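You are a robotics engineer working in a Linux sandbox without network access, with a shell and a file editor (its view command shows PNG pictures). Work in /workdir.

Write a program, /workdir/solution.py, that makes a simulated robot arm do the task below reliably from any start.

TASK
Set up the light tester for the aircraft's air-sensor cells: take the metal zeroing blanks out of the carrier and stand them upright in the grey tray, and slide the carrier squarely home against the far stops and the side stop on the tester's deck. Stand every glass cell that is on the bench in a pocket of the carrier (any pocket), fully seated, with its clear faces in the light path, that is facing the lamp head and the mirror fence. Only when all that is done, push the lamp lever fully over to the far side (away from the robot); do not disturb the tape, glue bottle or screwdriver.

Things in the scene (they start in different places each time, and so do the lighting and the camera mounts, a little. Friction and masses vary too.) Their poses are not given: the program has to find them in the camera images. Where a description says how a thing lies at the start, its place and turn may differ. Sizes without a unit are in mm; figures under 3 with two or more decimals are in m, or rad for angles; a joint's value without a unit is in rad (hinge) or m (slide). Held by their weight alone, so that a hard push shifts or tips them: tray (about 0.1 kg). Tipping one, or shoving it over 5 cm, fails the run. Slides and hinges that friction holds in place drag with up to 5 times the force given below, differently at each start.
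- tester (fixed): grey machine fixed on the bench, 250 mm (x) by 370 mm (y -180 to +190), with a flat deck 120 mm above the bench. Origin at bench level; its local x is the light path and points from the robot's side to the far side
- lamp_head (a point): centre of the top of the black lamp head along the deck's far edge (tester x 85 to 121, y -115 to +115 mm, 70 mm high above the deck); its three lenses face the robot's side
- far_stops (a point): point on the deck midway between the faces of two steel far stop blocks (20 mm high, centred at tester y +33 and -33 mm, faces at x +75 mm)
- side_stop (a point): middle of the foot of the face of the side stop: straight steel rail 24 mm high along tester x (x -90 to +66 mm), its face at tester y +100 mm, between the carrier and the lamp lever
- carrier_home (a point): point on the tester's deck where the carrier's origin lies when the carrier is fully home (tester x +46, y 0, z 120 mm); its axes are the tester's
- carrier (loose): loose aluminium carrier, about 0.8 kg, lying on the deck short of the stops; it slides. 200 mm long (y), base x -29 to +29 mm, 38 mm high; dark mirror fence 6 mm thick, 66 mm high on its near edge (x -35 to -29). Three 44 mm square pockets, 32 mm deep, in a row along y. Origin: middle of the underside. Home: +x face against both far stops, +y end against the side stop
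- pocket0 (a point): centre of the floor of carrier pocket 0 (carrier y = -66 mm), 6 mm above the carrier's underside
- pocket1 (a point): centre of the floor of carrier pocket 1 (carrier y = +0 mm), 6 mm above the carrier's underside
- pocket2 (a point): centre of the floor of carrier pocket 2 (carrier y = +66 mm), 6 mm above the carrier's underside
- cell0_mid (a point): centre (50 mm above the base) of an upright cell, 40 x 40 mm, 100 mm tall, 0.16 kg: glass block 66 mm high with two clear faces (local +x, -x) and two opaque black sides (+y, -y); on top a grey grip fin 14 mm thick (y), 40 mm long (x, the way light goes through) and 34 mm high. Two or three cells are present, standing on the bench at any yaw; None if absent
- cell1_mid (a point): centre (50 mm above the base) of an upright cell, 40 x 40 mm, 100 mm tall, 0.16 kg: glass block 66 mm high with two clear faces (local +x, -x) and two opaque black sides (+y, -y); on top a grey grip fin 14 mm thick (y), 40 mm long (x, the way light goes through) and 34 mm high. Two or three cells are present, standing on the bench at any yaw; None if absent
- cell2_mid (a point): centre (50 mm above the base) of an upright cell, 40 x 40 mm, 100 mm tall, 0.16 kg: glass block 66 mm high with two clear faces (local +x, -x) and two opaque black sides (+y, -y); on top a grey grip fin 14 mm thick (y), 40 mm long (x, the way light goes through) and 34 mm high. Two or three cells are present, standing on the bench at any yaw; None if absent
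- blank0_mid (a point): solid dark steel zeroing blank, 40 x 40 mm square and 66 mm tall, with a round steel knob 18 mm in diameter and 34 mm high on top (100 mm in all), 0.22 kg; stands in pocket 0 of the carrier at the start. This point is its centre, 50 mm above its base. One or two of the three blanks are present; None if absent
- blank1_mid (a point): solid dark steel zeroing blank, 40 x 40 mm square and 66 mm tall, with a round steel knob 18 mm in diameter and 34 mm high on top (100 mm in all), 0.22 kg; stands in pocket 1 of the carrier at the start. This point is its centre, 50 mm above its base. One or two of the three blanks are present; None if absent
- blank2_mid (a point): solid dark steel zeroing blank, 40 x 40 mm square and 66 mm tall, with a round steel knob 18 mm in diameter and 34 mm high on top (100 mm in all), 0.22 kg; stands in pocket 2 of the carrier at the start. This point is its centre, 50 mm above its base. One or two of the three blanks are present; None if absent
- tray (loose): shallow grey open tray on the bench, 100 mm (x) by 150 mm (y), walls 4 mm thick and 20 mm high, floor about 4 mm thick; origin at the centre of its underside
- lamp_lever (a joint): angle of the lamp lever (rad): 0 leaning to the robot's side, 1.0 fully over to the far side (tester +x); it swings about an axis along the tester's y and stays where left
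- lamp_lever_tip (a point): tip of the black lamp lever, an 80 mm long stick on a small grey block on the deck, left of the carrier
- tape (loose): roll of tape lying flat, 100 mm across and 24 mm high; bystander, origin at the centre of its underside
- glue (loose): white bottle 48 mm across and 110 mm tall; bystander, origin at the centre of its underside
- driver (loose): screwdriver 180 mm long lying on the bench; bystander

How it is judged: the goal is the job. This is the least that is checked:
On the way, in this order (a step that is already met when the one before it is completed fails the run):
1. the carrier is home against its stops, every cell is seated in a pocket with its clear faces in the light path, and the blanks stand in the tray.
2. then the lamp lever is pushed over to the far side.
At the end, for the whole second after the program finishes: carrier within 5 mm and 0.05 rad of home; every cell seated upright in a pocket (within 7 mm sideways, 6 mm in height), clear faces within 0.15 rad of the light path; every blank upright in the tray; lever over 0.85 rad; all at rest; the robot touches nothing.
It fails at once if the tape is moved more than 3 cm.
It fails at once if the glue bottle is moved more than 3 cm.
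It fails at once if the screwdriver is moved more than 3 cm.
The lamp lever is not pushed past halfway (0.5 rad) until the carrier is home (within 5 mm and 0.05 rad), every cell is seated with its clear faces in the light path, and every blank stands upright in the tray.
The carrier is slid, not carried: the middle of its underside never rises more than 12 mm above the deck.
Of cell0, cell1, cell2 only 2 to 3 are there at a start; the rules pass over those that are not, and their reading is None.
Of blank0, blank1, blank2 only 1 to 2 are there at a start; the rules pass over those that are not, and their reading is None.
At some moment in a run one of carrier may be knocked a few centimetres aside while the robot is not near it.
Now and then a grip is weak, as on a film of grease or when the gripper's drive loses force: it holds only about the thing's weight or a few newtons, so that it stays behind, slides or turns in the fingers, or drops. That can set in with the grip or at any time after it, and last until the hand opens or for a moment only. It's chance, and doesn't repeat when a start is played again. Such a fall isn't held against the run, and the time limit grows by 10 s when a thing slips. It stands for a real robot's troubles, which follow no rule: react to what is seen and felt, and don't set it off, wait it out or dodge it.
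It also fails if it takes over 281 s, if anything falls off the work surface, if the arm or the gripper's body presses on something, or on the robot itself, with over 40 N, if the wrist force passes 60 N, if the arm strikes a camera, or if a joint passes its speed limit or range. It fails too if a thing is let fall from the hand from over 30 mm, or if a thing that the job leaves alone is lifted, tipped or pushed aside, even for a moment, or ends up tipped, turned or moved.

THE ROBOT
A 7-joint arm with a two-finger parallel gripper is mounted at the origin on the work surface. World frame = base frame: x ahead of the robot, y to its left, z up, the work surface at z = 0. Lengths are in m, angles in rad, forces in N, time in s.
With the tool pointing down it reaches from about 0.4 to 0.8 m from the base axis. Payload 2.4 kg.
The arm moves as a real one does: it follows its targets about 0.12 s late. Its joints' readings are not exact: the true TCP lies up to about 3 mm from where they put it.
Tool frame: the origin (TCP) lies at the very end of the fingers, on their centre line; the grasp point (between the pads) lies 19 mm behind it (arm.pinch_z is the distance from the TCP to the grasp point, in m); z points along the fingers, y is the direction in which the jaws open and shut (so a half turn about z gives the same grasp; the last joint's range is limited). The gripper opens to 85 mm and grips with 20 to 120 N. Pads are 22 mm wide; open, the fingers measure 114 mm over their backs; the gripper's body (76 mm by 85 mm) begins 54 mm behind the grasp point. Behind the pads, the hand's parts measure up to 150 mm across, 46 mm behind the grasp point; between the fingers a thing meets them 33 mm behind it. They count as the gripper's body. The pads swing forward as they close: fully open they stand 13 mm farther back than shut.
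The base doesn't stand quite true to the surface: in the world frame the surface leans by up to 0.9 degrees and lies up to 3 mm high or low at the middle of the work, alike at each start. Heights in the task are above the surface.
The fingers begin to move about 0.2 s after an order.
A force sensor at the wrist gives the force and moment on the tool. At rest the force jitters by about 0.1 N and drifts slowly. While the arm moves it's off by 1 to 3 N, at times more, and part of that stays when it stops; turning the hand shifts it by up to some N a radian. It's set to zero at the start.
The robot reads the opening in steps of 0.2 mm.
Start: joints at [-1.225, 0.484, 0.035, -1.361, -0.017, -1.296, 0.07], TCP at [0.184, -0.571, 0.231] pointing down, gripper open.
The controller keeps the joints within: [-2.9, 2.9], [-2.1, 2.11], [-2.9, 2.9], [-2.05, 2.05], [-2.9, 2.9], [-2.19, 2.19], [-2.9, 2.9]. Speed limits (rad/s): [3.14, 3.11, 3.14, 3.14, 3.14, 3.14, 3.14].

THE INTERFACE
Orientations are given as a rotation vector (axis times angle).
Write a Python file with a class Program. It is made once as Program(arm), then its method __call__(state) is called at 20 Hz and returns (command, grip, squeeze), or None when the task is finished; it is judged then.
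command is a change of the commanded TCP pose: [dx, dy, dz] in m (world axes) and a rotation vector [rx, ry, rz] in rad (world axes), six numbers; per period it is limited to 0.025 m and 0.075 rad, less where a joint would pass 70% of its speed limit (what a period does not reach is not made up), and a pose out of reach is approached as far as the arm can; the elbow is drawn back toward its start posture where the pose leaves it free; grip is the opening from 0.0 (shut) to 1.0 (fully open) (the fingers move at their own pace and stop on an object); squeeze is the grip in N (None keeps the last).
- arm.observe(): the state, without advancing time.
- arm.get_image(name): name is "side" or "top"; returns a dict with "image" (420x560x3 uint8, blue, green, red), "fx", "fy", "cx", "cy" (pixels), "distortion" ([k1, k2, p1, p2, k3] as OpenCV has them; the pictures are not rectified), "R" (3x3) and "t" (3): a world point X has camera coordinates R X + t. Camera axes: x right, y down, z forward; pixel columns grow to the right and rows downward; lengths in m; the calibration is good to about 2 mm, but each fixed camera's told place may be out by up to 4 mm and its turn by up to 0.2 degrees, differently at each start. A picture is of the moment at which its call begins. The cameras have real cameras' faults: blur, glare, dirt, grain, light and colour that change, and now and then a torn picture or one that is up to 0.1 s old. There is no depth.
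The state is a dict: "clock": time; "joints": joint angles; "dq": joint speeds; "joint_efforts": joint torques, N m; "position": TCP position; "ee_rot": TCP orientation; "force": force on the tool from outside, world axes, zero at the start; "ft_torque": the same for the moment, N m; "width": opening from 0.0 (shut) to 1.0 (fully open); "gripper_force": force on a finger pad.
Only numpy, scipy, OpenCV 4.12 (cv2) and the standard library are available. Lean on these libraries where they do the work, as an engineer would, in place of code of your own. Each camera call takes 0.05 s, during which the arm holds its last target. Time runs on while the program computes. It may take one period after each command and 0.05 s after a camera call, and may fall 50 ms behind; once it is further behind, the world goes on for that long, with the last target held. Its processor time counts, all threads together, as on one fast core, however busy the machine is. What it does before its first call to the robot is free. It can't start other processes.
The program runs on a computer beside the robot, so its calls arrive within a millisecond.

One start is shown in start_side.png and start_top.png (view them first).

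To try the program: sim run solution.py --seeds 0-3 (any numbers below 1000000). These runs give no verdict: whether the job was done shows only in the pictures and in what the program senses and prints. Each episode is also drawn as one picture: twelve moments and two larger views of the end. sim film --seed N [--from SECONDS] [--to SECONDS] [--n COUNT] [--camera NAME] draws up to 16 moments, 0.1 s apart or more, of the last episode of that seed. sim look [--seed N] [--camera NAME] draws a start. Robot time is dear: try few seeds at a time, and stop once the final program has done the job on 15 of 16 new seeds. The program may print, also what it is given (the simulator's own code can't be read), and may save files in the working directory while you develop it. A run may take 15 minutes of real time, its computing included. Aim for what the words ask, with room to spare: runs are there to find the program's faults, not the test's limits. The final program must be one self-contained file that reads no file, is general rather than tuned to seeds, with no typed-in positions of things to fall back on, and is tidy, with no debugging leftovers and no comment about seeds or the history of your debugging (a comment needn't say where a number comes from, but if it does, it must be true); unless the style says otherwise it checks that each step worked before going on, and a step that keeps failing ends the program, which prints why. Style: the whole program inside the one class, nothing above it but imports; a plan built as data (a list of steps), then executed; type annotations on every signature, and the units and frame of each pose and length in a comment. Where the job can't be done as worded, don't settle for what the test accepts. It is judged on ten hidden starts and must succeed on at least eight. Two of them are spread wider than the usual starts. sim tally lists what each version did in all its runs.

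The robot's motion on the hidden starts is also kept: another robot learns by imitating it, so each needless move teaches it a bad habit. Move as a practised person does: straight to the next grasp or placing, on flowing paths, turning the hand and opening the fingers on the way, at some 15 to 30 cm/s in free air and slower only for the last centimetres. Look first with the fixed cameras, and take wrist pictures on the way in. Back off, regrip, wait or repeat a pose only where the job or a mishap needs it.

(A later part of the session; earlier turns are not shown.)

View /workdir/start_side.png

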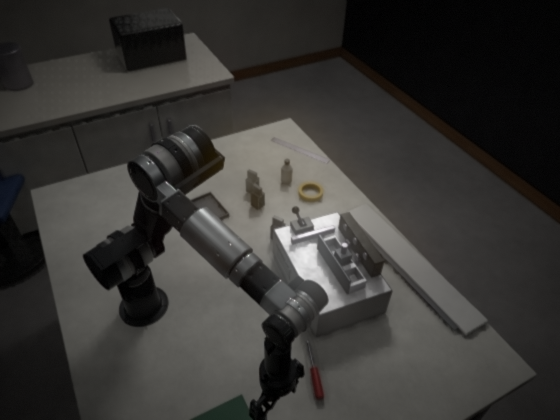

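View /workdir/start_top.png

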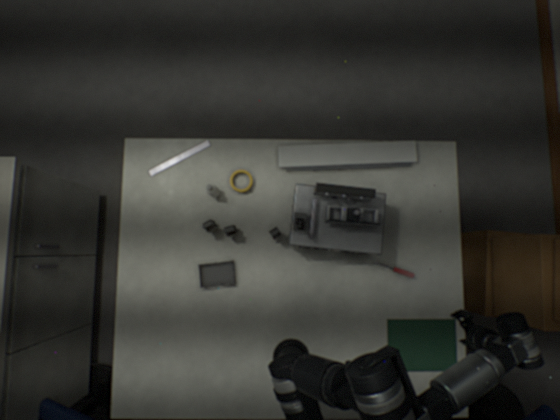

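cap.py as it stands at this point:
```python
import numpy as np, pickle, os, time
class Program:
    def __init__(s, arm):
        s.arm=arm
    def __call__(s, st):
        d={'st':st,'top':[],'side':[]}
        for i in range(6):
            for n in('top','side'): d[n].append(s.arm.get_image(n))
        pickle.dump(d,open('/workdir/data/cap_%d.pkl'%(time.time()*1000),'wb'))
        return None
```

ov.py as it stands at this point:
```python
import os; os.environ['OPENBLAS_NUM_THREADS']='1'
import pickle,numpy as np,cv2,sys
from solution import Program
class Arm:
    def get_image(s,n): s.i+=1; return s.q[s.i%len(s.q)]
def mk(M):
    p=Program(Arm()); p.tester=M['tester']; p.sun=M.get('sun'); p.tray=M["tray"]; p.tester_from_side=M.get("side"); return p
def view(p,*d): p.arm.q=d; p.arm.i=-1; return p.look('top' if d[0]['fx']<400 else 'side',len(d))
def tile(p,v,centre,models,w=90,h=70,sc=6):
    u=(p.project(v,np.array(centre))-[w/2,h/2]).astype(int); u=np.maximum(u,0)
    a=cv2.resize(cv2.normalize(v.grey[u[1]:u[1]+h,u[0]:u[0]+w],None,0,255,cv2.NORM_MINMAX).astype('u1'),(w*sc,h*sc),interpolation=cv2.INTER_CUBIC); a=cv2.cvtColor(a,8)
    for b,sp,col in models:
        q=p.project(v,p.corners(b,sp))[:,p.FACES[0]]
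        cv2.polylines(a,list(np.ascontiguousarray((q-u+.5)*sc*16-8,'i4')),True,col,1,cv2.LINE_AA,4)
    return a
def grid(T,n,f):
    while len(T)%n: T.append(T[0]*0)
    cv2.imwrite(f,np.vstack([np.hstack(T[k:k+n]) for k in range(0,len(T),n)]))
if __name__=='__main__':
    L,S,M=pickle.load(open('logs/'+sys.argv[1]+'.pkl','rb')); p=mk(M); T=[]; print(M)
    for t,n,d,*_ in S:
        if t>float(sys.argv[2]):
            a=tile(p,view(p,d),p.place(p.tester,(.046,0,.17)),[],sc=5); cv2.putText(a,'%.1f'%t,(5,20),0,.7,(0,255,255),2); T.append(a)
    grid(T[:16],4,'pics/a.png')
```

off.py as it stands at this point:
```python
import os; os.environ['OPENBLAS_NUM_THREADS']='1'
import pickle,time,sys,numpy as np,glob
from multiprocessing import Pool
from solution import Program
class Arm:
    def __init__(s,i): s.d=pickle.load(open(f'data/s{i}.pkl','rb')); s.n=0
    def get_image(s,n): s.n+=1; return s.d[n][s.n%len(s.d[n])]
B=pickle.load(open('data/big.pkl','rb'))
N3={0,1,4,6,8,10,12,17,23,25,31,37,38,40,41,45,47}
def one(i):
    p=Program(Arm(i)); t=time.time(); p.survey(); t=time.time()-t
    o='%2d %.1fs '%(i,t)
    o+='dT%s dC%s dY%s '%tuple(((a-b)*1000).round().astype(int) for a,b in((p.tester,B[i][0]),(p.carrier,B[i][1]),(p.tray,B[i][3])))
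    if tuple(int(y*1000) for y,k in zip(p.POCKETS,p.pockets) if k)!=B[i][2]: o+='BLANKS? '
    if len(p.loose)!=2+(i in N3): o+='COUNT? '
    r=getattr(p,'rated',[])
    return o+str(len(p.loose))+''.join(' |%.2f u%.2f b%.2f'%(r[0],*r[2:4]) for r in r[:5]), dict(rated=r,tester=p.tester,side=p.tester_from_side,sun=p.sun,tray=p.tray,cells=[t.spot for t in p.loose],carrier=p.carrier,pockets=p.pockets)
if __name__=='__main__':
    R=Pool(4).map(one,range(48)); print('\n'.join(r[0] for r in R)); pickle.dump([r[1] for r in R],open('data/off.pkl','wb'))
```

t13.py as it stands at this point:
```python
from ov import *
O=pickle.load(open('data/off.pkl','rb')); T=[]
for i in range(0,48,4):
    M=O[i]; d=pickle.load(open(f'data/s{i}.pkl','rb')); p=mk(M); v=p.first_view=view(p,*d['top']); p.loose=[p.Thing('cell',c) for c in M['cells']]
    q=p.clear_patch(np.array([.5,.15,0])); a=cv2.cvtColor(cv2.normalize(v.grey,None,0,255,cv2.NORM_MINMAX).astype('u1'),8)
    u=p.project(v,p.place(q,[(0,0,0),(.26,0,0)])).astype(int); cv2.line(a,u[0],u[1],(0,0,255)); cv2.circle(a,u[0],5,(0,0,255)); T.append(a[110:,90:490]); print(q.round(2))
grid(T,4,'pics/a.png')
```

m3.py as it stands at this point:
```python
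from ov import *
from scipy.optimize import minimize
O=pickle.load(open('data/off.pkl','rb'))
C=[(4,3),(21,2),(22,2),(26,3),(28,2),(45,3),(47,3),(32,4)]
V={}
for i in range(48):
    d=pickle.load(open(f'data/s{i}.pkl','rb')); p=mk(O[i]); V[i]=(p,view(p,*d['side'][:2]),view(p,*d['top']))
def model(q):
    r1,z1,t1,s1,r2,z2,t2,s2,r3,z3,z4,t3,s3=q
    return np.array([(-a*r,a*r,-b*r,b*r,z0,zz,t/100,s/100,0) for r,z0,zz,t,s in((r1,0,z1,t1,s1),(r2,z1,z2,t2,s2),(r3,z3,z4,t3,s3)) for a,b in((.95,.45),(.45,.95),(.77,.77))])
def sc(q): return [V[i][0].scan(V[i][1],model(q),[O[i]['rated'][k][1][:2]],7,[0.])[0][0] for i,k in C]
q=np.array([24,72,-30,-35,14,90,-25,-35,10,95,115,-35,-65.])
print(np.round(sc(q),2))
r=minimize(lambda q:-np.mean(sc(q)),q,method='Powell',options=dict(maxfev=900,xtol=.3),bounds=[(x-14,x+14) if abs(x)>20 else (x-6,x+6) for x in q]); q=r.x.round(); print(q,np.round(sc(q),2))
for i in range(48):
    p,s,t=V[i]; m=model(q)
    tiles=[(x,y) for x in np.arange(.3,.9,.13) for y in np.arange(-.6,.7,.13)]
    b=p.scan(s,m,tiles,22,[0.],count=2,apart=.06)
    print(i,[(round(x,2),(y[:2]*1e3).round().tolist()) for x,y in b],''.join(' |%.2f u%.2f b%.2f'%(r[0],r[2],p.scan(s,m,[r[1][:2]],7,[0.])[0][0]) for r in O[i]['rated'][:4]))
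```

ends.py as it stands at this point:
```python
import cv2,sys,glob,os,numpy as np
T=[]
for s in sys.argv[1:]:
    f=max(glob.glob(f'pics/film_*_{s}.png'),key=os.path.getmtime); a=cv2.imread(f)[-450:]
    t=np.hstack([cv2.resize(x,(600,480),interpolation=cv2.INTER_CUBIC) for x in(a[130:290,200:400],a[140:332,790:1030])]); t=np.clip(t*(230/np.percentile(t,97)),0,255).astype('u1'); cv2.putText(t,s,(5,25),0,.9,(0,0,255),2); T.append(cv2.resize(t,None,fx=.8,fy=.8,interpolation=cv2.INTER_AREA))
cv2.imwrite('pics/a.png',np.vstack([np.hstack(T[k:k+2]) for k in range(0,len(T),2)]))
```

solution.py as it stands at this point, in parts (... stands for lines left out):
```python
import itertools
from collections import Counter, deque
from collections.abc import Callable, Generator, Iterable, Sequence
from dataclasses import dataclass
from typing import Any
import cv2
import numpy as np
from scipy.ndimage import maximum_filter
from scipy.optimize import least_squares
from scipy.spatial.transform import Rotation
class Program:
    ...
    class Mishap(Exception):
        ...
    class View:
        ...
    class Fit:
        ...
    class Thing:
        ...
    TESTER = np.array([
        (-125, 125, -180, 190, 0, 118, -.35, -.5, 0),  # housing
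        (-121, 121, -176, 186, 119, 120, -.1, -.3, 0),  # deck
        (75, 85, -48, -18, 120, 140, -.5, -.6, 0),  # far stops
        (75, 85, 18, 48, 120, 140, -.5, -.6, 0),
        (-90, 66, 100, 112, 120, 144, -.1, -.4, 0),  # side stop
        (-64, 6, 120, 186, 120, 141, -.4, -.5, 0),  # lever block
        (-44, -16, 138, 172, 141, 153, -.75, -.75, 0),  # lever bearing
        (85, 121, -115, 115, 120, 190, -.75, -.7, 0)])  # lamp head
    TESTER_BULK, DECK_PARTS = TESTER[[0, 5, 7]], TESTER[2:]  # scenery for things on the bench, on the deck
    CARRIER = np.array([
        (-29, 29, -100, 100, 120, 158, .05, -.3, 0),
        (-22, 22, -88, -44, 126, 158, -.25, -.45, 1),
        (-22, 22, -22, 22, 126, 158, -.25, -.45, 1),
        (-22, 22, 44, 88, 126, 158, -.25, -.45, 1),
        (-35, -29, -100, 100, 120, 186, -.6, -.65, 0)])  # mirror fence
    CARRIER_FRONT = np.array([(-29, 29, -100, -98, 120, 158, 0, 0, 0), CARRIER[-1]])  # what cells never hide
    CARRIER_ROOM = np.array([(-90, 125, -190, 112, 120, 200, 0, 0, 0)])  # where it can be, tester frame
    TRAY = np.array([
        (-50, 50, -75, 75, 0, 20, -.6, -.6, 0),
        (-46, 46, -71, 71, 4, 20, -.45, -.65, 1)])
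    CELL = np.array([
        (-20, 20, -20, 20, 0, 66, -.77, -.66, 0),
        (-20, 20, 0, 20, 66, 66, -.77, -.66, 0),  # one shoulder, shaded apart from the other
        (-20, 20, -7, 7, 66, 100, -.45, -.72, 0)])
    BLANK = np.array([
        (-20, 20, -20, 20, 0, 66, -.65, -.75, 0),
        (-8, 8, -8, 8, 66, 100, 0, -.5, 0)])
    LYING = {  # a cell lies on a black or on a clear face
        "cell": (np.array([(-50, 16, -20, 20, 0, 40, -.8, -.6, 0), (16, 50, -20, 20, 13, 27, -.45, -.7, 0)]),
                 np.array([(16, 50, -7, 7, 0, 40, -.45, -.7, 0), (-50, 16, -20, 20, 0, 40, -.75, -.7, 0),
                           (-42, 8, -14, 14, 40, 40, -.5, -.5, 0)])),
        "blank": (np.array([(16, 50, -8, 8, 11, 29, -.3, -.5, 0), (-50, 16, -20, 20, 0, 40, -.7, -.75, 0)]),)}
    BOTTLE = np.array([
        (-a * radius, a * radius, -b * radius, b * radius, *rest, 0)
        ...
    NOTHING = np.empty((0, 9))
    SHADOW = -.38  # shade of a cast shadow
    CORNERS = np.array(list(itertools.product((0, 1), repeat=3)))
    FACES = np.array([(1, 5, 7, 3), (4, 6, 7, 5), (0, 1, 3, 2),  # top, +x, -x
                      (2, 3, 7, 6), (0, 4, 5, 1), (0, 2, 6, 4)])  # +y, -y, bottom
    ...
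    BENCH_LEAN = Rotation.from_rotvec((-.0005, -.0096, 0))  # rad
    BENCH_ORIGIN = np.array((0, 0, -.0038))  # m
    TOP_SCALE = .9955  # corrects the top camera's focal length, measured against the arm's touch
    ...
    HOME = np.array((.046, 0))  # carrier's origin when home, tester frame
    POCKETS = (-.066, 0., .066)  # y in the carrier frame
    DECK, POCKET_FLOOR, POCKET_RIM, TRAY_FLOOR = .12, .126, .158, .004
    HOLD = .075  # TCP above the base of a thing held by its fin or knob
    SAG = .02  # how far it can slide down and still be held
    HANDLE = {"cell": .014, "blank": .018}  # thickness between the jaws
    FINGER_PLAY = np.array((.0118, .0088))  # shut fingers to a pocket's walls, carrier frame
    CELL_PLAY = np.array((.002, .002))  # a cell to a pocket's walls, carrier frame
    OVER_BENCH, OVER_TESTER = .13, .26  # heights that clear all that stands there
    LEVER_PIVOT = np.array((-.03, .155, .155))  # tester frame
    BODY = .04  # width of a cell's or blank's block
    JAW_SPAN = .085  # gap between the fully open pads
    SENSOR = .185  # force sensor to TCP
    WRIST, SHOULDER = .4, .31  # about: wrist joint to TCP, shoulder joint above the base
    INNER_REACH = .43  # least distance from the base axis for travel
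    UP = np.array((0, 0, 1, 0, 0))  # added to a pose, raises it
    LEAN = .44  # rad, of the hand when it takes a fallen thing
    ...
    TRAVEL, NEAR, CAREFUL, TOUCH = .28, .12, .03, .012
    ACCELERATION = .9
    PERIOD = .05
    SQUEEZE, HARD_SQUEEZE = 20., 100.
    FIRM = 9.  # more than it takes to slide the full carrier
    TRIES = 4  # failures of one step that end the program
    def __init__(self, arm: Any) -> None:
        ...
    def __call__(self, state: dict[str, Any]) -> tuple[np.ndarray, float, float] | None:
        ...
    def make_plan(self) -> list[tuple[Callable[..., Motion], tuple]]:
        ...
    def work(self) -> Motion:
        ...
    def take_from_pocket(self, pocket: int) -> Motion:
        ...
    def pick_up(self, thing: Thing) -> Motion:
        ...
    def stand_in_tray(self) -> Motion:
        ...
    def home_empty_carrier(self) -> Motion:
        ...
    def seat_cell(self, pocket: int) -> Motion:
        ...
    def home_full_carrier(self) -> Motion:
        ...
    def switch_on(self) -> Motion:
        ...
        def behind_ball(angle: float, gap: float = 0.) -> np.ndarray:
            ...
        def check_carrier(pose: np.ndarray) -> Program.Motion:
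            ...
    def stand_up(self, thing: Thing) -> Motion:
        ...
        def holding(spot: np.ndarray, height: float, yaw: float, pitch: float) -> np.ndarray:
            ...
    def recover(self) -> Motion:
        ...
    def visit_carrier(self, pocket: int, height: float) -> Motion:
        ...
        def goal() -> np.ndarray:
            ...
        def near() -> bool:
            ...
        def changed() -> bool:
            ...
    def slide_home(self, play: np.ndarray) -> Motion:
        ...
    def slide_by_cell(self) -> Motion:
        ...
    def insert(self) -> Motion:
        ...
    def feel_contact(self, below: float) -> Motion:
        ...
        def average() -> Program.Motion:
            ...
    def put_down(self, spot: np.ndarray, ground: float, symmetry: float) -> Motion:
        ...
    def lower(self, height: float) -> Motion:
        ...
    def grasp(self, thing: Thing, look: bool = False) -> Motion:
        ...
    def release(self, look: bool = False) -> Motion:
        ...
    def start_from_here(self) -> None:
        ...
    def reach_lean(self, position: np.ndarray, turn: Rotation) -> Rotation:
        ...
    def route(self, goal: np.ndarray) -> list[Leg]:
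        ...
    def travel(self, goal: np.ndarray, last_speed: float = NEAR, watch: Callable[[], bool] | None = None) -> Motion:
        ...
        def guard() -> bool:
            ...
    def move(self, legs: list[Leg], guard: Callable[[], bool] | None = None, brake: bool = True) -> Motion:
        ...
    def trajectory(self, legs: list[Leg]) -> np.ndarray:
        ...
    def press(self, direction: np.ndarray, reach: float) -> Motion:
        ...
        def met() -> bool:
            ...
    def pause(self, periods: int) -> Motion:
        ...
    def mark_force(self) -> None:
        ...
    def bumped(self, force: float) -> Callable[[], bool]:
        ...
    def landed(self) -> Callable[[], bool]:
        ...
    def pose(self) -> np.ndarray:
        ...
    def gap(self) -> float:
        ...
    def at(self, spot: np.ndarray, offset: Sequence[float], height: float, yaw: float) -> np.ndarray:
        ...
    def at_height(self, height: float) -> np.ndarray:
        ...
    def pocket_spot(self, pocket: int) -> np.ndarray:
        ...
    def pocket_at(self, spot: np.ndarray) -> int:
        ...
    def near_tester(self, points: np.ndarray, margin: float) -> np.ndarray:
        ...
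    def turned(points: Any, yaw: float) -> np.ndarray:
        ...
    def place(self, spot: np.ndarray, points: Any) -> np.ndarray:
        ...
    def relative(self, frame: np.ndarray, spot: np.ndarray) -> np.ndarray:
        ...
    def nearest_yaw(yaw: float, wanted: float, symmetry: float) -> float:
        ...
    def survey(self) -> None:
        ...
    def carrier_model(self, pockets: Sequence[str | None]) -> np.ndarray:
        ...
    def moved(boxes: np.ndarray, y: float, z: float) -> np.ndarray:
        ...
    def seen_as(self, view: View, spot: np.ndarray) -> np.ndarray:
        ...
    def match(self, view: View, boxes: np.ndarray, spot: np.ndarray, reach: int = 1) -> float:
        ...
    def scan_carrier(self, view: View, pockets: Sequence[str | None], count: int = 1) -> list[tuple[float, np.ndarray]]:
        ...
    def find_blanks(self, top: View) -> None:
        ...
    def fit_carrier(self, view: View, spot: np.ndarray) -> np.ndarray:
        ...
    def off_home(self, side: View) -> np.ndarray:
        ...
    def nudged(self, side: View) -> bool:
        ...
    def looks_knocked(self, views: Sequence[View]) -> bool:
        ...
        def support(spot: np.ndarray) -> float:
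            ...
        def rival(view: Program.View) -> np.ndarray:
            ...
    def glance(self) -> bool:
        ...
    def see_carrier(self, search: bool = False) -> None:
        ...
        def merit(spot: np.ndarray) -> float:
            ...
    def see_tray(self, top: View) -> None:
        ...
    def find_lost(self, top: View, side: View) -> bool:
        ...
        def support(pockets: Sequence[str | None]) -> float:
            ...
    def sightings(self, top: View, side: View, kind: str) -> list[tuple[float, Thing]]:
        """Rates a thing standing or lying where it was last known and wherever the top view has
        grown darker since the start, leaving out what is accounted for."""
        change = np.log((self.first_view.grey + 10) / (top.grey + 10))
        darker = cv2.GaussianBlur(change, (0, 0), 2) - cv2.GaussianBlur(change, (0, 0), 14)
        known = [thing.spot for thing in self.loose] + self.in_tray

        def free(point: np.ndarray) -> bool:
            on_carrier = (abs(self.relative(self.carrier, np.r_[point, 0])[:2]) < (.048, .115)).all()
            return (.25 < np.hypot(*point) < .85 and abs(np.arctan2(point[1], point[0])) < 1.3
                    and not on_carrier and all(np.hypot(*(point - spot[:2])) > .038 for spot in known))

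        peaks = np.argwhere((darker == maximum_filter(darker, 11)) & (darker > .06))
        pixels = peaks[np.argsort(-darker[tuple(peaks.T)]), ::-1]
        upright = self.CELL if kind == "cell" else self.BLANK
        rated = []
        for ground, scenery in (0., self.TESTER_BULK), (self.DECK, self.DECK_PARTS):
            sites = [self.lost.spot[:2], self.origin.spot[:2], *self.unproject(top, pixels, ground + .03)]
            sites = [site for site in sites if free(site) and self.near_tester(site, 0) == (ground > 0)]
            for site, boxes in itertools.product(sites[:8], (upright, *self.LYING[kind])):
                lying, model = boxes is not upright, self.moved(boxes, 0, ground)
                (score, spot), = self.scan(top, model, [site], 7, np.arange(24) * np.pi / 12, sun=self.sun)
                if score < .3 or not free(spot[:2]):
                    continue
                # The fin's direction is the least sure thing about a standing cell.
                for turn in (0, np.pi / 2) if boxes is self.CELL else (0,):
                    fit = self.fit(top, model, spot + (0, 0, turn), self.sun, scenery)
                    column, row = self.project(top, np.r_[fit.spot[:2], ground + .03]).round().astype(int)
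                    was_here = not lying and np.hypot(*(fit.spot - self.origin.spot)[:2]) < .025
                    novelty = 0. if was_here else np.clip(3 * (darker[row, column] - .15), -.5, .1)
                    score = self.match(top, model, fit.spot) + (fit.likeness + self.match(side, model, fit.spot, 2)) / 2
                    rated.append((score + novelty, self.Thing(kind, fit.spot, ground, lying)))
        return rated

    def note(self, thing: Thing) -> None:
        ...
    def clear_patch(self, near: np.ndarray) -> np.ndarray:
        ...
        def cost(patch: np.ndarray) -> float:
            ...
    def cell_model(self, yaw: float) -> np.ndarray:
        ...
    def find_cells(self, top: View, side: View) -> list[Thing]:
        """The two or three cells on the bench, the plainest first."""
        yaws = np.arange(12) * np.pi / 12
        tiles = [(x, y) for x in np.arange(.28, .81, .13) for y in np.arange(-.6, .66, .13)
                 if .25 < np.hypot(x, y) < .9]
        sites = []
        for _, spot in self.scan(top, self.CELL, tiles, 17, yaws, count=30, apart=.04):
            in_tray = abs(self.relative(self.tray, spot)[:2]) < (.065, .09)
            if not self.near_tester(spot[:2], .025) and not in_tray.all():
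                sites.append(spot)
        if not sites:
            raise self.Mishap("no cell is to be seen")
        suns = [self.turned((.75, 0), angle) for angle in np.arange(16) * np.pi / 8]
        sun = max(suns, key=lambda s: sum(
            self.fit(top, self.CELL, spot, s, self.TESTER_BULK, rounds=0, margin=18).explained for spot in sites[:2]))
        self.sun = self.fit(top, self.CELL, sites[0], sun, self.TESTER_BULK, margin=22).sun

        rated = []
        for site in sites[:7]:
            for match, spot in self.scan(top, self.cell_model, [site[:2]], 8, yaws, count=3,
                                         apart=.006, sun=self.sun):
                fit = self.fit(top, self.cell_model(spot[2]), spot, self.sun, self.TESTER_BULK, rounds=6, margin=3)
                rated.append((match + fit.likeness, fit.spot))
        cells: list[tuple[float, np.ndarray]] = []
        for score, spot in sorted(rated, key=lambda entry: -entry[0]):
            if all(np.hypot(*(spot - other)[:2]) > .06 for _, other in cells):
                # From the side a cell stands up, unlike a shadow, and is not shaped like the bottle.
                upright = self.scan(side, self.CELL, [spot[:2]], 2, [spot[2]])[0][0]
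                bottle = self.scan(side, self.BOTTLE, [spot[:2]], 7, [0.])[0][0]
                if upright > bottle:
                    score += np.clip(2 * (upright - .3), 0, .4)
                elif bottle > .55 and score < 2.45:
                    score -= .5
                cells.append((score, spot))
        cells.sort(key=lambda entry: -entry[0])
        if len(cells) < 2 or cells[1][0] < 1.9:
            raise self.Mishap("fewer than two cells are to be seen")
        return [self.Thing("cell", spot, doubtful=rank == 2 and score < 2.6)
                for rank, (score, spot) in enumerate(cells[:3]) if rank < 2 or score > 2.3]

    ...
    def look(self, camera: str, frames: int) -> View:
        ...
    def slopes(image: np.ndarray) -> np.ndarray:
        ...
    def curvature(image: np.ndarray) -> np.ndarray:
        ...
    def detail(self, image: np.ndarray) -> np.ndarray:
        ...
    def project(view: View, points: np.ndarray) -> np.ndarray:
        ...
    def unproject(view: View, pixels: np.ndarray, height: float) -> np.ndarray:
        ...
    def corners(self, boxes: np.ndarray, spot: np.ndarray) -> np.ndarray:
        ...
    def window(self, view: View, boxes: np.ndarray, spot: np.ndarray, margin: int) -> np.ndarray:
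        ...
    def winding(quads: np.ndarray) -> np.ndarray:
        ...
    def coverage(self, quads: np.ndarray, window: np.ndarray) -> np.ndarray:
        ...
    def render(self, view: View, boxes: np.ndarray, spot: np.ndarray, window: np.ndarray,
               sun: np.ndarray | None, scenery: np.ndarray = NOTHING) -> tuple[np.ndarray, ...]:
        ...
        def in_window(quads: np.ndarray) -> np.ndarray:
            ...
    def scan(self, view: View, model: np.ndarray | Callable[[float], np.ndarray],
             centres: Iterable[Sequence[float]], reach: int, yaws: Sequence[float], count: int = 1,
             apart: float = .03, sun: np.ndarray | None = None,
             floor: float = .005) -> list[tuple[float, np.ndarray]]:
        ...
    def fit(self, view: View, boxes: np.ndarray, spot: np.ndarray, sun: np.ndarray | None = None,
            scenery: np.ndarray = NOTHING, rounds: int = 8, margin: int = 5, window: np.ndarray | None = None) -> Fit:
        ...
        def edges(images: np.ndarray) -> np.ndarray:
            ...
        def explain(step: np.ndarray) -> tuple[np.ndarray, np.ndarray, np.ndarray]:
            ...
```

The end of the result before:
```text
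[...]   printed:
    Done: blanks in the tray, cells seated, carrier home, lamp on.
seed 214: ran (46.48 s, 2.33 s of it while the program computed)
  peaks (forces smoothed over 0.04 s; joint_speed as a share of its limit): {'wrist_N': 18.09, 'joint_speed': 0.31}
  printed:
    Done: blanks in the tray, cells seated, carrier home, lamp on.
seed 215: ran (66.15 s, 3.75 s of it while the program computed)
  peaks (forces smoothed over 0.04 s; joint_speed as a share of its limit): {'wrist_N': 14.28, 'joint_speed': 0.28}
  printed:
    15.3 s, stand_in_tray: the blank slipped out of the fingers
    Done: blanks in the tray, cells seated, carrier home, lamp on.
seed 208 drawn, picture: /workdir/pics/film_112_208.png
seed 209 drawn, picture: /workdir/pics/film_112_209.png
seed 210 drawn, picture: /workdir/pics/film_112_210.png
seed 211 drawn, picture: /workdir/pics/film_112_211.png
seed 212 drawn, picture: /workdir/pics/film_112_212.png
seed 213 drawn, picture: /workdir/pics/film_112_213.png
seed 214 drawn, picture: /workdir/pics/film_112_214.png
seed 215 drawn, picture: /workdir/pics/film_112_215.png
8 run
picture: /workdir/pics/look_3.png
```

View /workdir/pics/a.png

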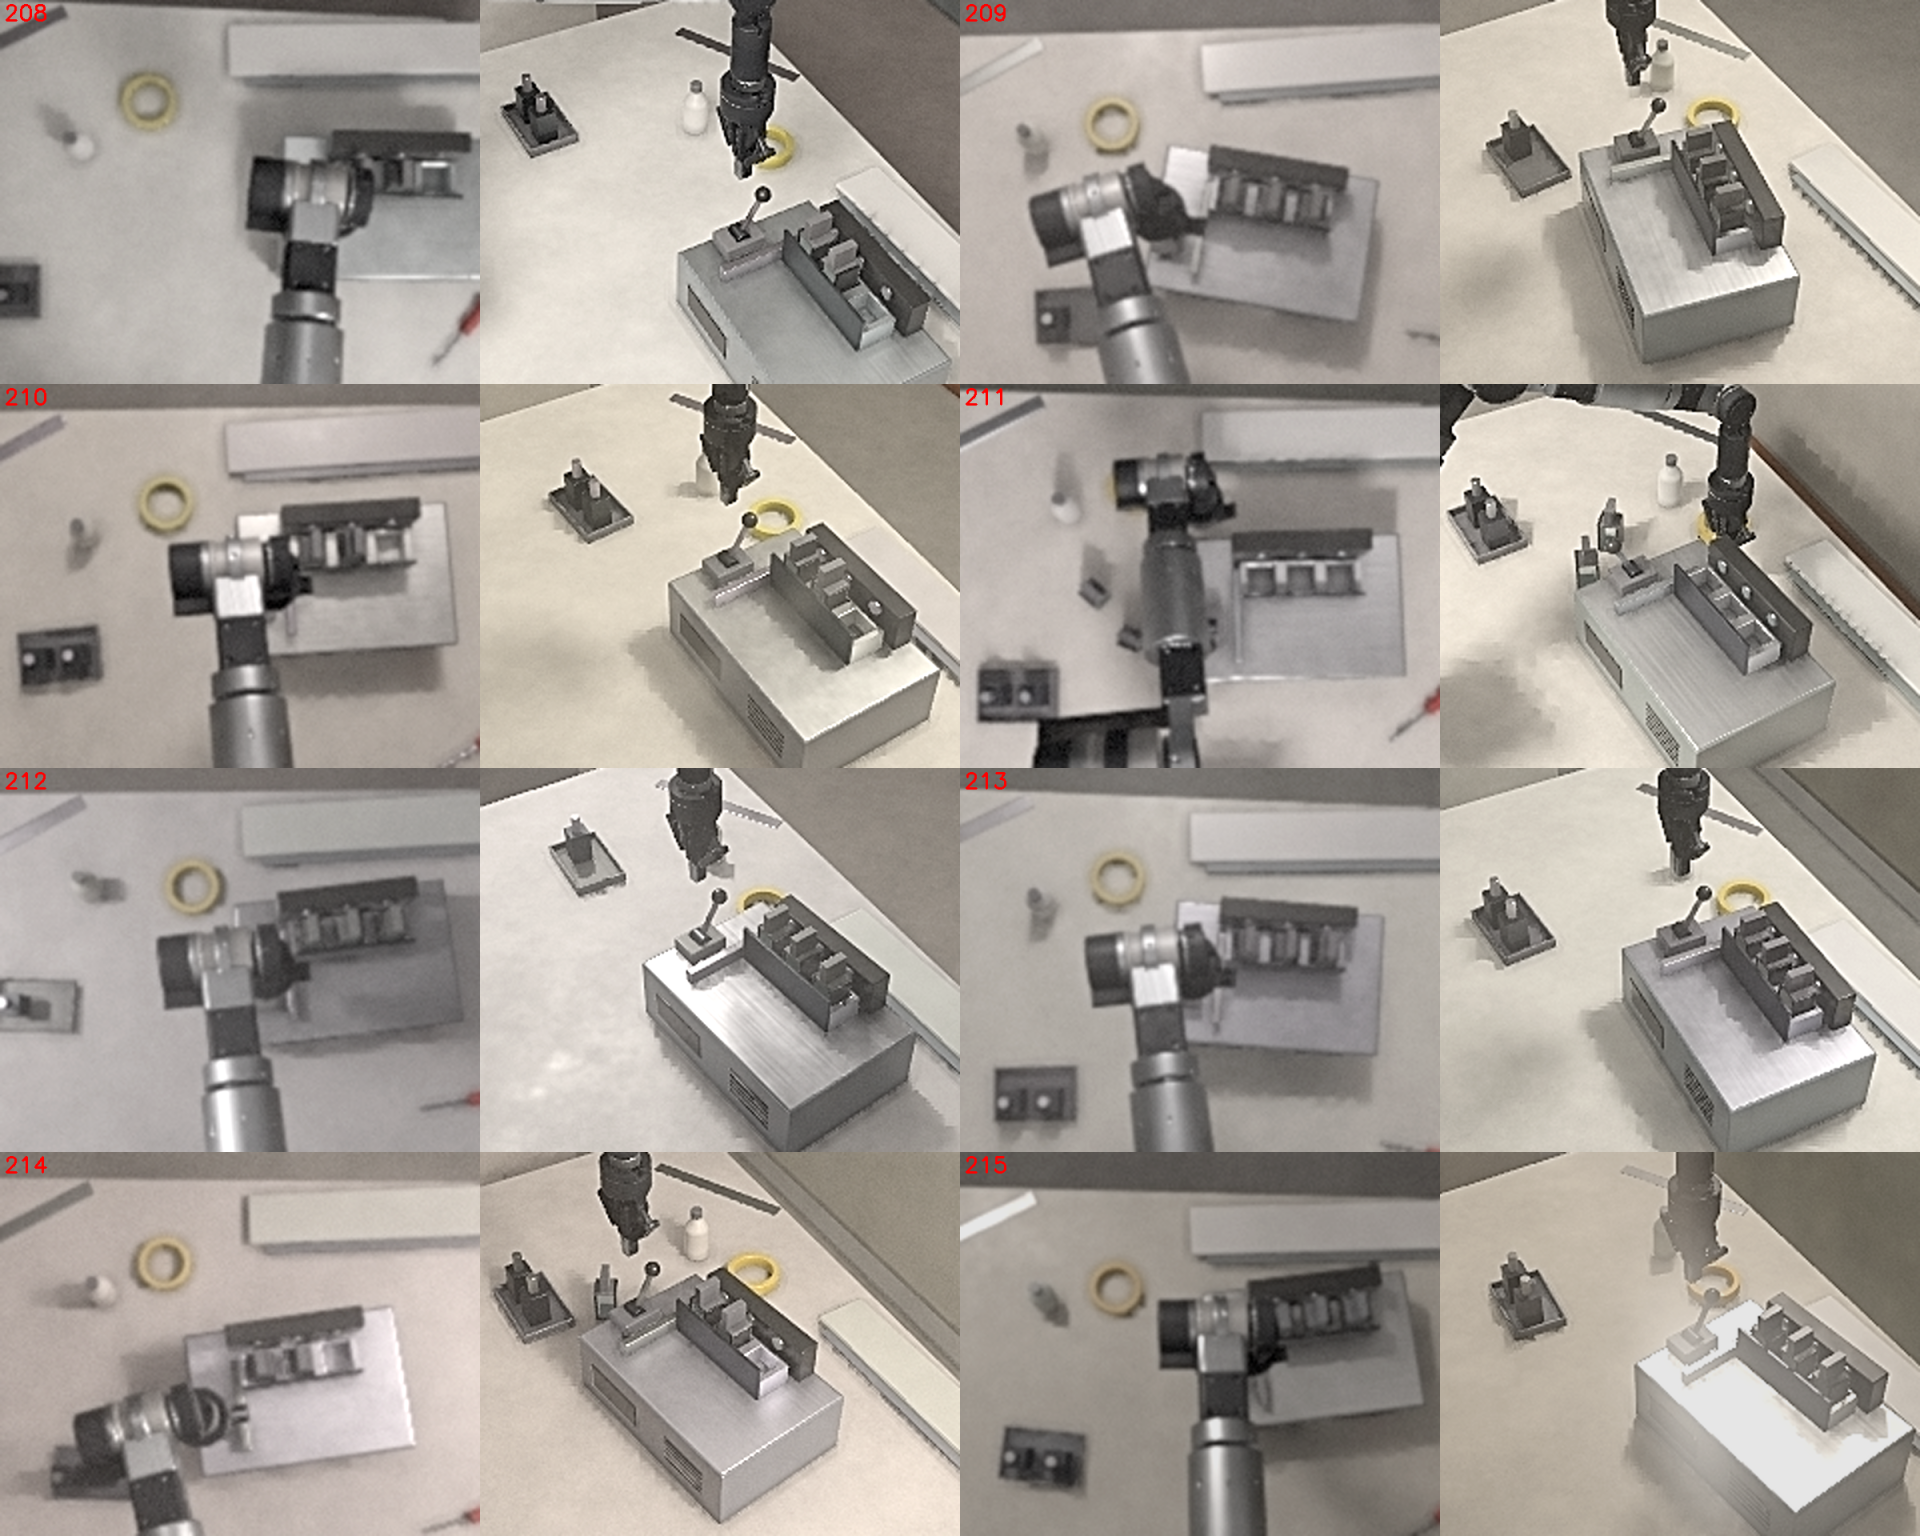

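```bash
cd /workdir && for s in 211 214; do sim run cap.py --seeds $s >/dev/null; mv data/cap_*.pkl data/s$((48+(s==214))).pkl; done; sim run cap.py --seeds 300-331 | tail -1; i=50; for f in data/cap_*.pkl; do mv $f data/s$i.pkl; i=$((i+1)); done; echo $i
cat > off2.py <<'E'
import os; os.environ['OPENBLAS_NUM_THREADS']='1'
import pickle,time,sys,numpy as np
from multiprocessing import Pool
src=open('solution.py').read().replace("cells.append((score, spot))","cells.append((score, spot)); self.rated.append((score,spot,upright,bottle))").replace("        rated = []\n        for site in sites[:7]","        rated = []; self.rated=[]; self.sites=sites\n        for site in sites[:7]")
exec(src)
class Arm:
    def __init__(s,i): s.d=pickle.load(open(f'data/s{i}.pkl','rb')); s.n=0
    def get_image(s,n): s.n+=1; return s.d[n][s.n%len(s.d[n])]
def one(i):
    p=Program(Arm(i)); t=time.time(); p.survey(); t=time.time()-t
    r=sorted(p.rated,key=lambda r:-r[0])
    return '%2d %.1fs %d'%(i,t,len(p.loose))+''.join(' |%.2f u%.2f b%.2f'%(r[0],*r[2:4]) for r in r[:5]), dict(rated=r,sites=p.sites,tester=p.tester,side=p.tester_from_side,sun=p.sun,tray=p.tray,cells=[t.spot for t in p.loose],carrier=p.carrier,pockets=p.pockets)
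if __name__=='__main__':
    R=Pool(4).map(one,range(82)); print('\n'.join(r[0] for r in R[48:])); pickle.dump([r[1] for r in R],open('data/off.pkl','wb'))
E
python3 off2.py
cat > m4.py <<'E'
from ov import *
O=pickle.load(open('data/off.pkl','rb')); T=[]
for i in map(int,sys.argv[1:]):
    d=pickle.load(open(f'data/s{i}.pkl','rb')); M=O[i]; p=mk(M); t=[]
    for n in('top','side'):
        v=view(p,*d[n]); c=np.array([.55,.22,.05]); w,h,sc=130,110,3; a=tile(p,v,c,[(p.CELL[2:],p.seen_as(v,s),(0,0,255)) for s in M['cells']],w,h,sc); t.append(a)
    a=np.hstack(t); cv2.putText(a,str(i),(3,20),0,.7,(0,0,255),2); T.append(cv2.resize(a,None,fx=.8,fy=.8,interpolation=cv2.INTER_AREA))
grid(T,3,'pics/a.png')
E
python3 m4.py $(seq 48 65)
```

View /workdir/pics/a.png

```text
32 run
82
48 2.1s 3 |3.16 u0.59 b0.51 |3.11 u0.80 b0.56 |2.43 u0.15 b0.31 |1.74 u0.19 b0.26 |1.68 u0.25 b0.45
49 2.2s 2 |2.96 u0.70 b0.53 |2.72 u0.22 b0.31 |2.00 u0.11 b0.24 |1.82 u0.20 b0.21 |1.78 u0.10 b0.21
50 2.2s 2 |3.17 u0.81 b0.53 |3.14 u0.79 b0.50 |2.14 u0.29 b0.39 |1.94 u0.17 b0.34 |1.80 u0.21 b0.15
51 2.2s 2 |3.22 u0.79 b0.48 |3.02 u0.42 b0.36 |2.02 u0.09 b0.29 |1.98 u0.24 b0.20 |1.92 u0.20 b0.21
52 2.4s 3 |3.26 u0.82 b0.51 |3.15 u0.78 b0.54 |3.08 u0.47 b0.37 |1.83 u0.09 b0.21 |1.81 u0.12 b0.14
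53 2.2s 2 |3.25 u0.69 b0.45 |2.99 u0.87 b0.50 |1.91 u0.19 b0.30 |1.89 u0.14 b0.31 |1.69 u0.66 b0.83
54 2.0s 2 |3.10 u0.76 b0.52 |2.23 u0.36 b0.26 |1.93 u0.05 b0.12 |1.89 u0.24 b0.22 |1.70 u0.14 b0.22
55 2.1s 2 |2.79 u0.27 b0.32 |2.69 u0.28 b0.28 |2.19 u0.15 b0.29 |1.84 u0.06 b0.32 |1.83 u0.13 b0.19
56 2.0s 2 |2.84 u0.41 b0.40 |2.67 u0.77 b0.53 |1.94 u0.17 b0.53 |1.85 u0.09 b0.38 |1.68 u0.51 b0.66
57 2.2s 3 |3.03 u0.73 b0.51 |3.00 u0.47 b0.32 |2.54 u0.30 b0.31 |1.77 u0.31 b0.24 |1.76 u0.00 b0.11
58 2.2s 3 |3.13 u0.53 b0.37 |3.07 u0.79 b0.55 |2.85 u0.55 b0.44 |1.84 u0.17 b0.31 |1.81 u0.18 b0.27
59 2.2s 3 |3.22 u0.72 b0.56 |3.17 u0.80 b0.58 |3.02 u0.43 b0.42 |2.05 u0.16 b0.24 |2.03 u0.14 b0.39
60 2.2s 2 |3.05 u0.62 b0.45 |3.01 u0.77 b0.57 |2.17 u0.03 b0.27 |1.96 u0.10 b0.24 |1.81 u0.16 b0.24
61 2.2s 3 |3.14 u0.80 b0.47 |3.08 u0.61 b0.45 |3.08 u0.77 b0.47 |1.84 u0.12 b0.20 |1.62 u0.09 b0.39
62 2.1s 3 |3.20 u0.55 b0.39 |3.15 u0.72 b0.42 |3.02 u0.77 b0.49 |1.69 u0.19 b0.27 |1.66 u0.11 b0.22
63 2.2s 3 |3.16 u0.65 b0.57 |3.05 u0.84 b0.53 |3.00 u0.70 b0.64 |2.15 u0.13 b0.22 |1.94 u0.04 b0.28
64 2.2s 2 |3.21 u0.66 b0.46 |3.13 u0.83 b0.45 |1.81 u0.09 b0.25 |1.78 u0.10 b0.30 |1.38 u0.52 b0.78
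65 2.2s 2 |3.20 u0.78 b0.66 |3.10 u0.57 b0.36 |2.03 u0.05 b0.14 |1.82 u0.05 b0.27 |1.66 u0.11 b0.51
66 2.2s 2 |3.14 u0.86 b0.54 |3.06 u0.81 b0.56 |1.92 u0.05 b0.16 |1.86 u0.00 b0.23 |1.85 u0.36 b0.31
67 2.2s 2 |3.19 u0.80 b0.48 |3.07 u0.63 b0.47 |2.10 u0.14 b0.28 |1.84 u0.21 b0.30 |1.76 u0.13 b0.14
68 2.2s 2 |3.10 u0.58 b0.55 |3.02 u0.83 b0.55 |2.26 u0.02 b0.16 |1.35 u0.03 b0.69
69 2.2s 3 |3.09 u0.72 b0.47 |3.07 u0.81 b0.49 |2.98 u0.79 b0.53 |1.91 u0.14 b0.33 |1.71 u0.13 b0.31
70 2.1s 2 |3.11 u0.73 b0.38 |3.09 u0.61 b0.39 |2.06 u0.14 b0.44 |1.81 u0.08 b0.22 |1.57 u0.15 b0.29
71 2.3s 3 |3.14 u0.70 b0.57 |3.11 u0.83 b0.51 |2.54 u0.68 b0.43 |2.16 u0.00 b0.25 |1.85 u0.00 b0.29
72 2.3s 2 |3.13 u0.69 b0.41 |3.11 u0.62 b0.41 |1.87 u0.19 b0.39 |1.73 u0.22 b0.15 |1.72 u0.15 b0.19
73 2.1s 3 |3.06 u0.73 b0.47 |3.05 u0.81 b0.57 |2.72 u0.42 b0.39 |1.77 u0.12 b0.41 |1.58 u0.28 b0.25
74 2.1s 2 |3.11 u0.48 b0.24 |3.08 u0.78 b0.52 |1.88 u0.18 b0.17 |1.74 u0.06 b0.20 |1.65 u0.18 b0.22
75 2.2s 3 |3.15 u0.72 b0.41 |3.10 u0.61 b0.48 |3.07 u0.52 b0.40 |1.90 u0.17 b0.23 |1.74 u0.00 b0.19
76 2.2s 3 |3.14 u0.76 b0.52 |3.08 u0.83 b0.54 |2.88 u0.80 b0.53 |2.14 u0.20 b0.19 |2.01 u0.06 b0.20
77 2.1s 2 |3.18 u0.74 b0.61 |3.10 u0.47 b0.32 |2.18 u0.07 b0.24 |1.74 u0.16 b0.28 |1.72 u0.18 b0.23
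78 2.4s 2 |3.04 u0.82 b0.59 |2.97 u0.80 b0.57 |2.19 u0.25 b0.33 |1.98 u0.22 b0.41 |1.25 u0.06 b0.37
79 2.3s 3 |3.20 u0.79 b0.51 |3.17 u0.58 b0.48 |2.37 u0.10 b0.24 |1.85 u0.12 b0.30 |1.84 u0.20 b0.20
80 2.5s 3 |3.14 u0.77 b0.54 |3.14 u0.72 b0.60 |2.56 u0.30 b0.30 |1.65 u0.18 b0.22 |1.61 u0.12 b0.53
81 2.4s 3 |3.19 u0.74 b0.47 |3.15 u0.55 b0.34 |2.80 u0.36 b0.41 |2.10 u0.19 b0.32 |1.91 u0.17 b0.13
```

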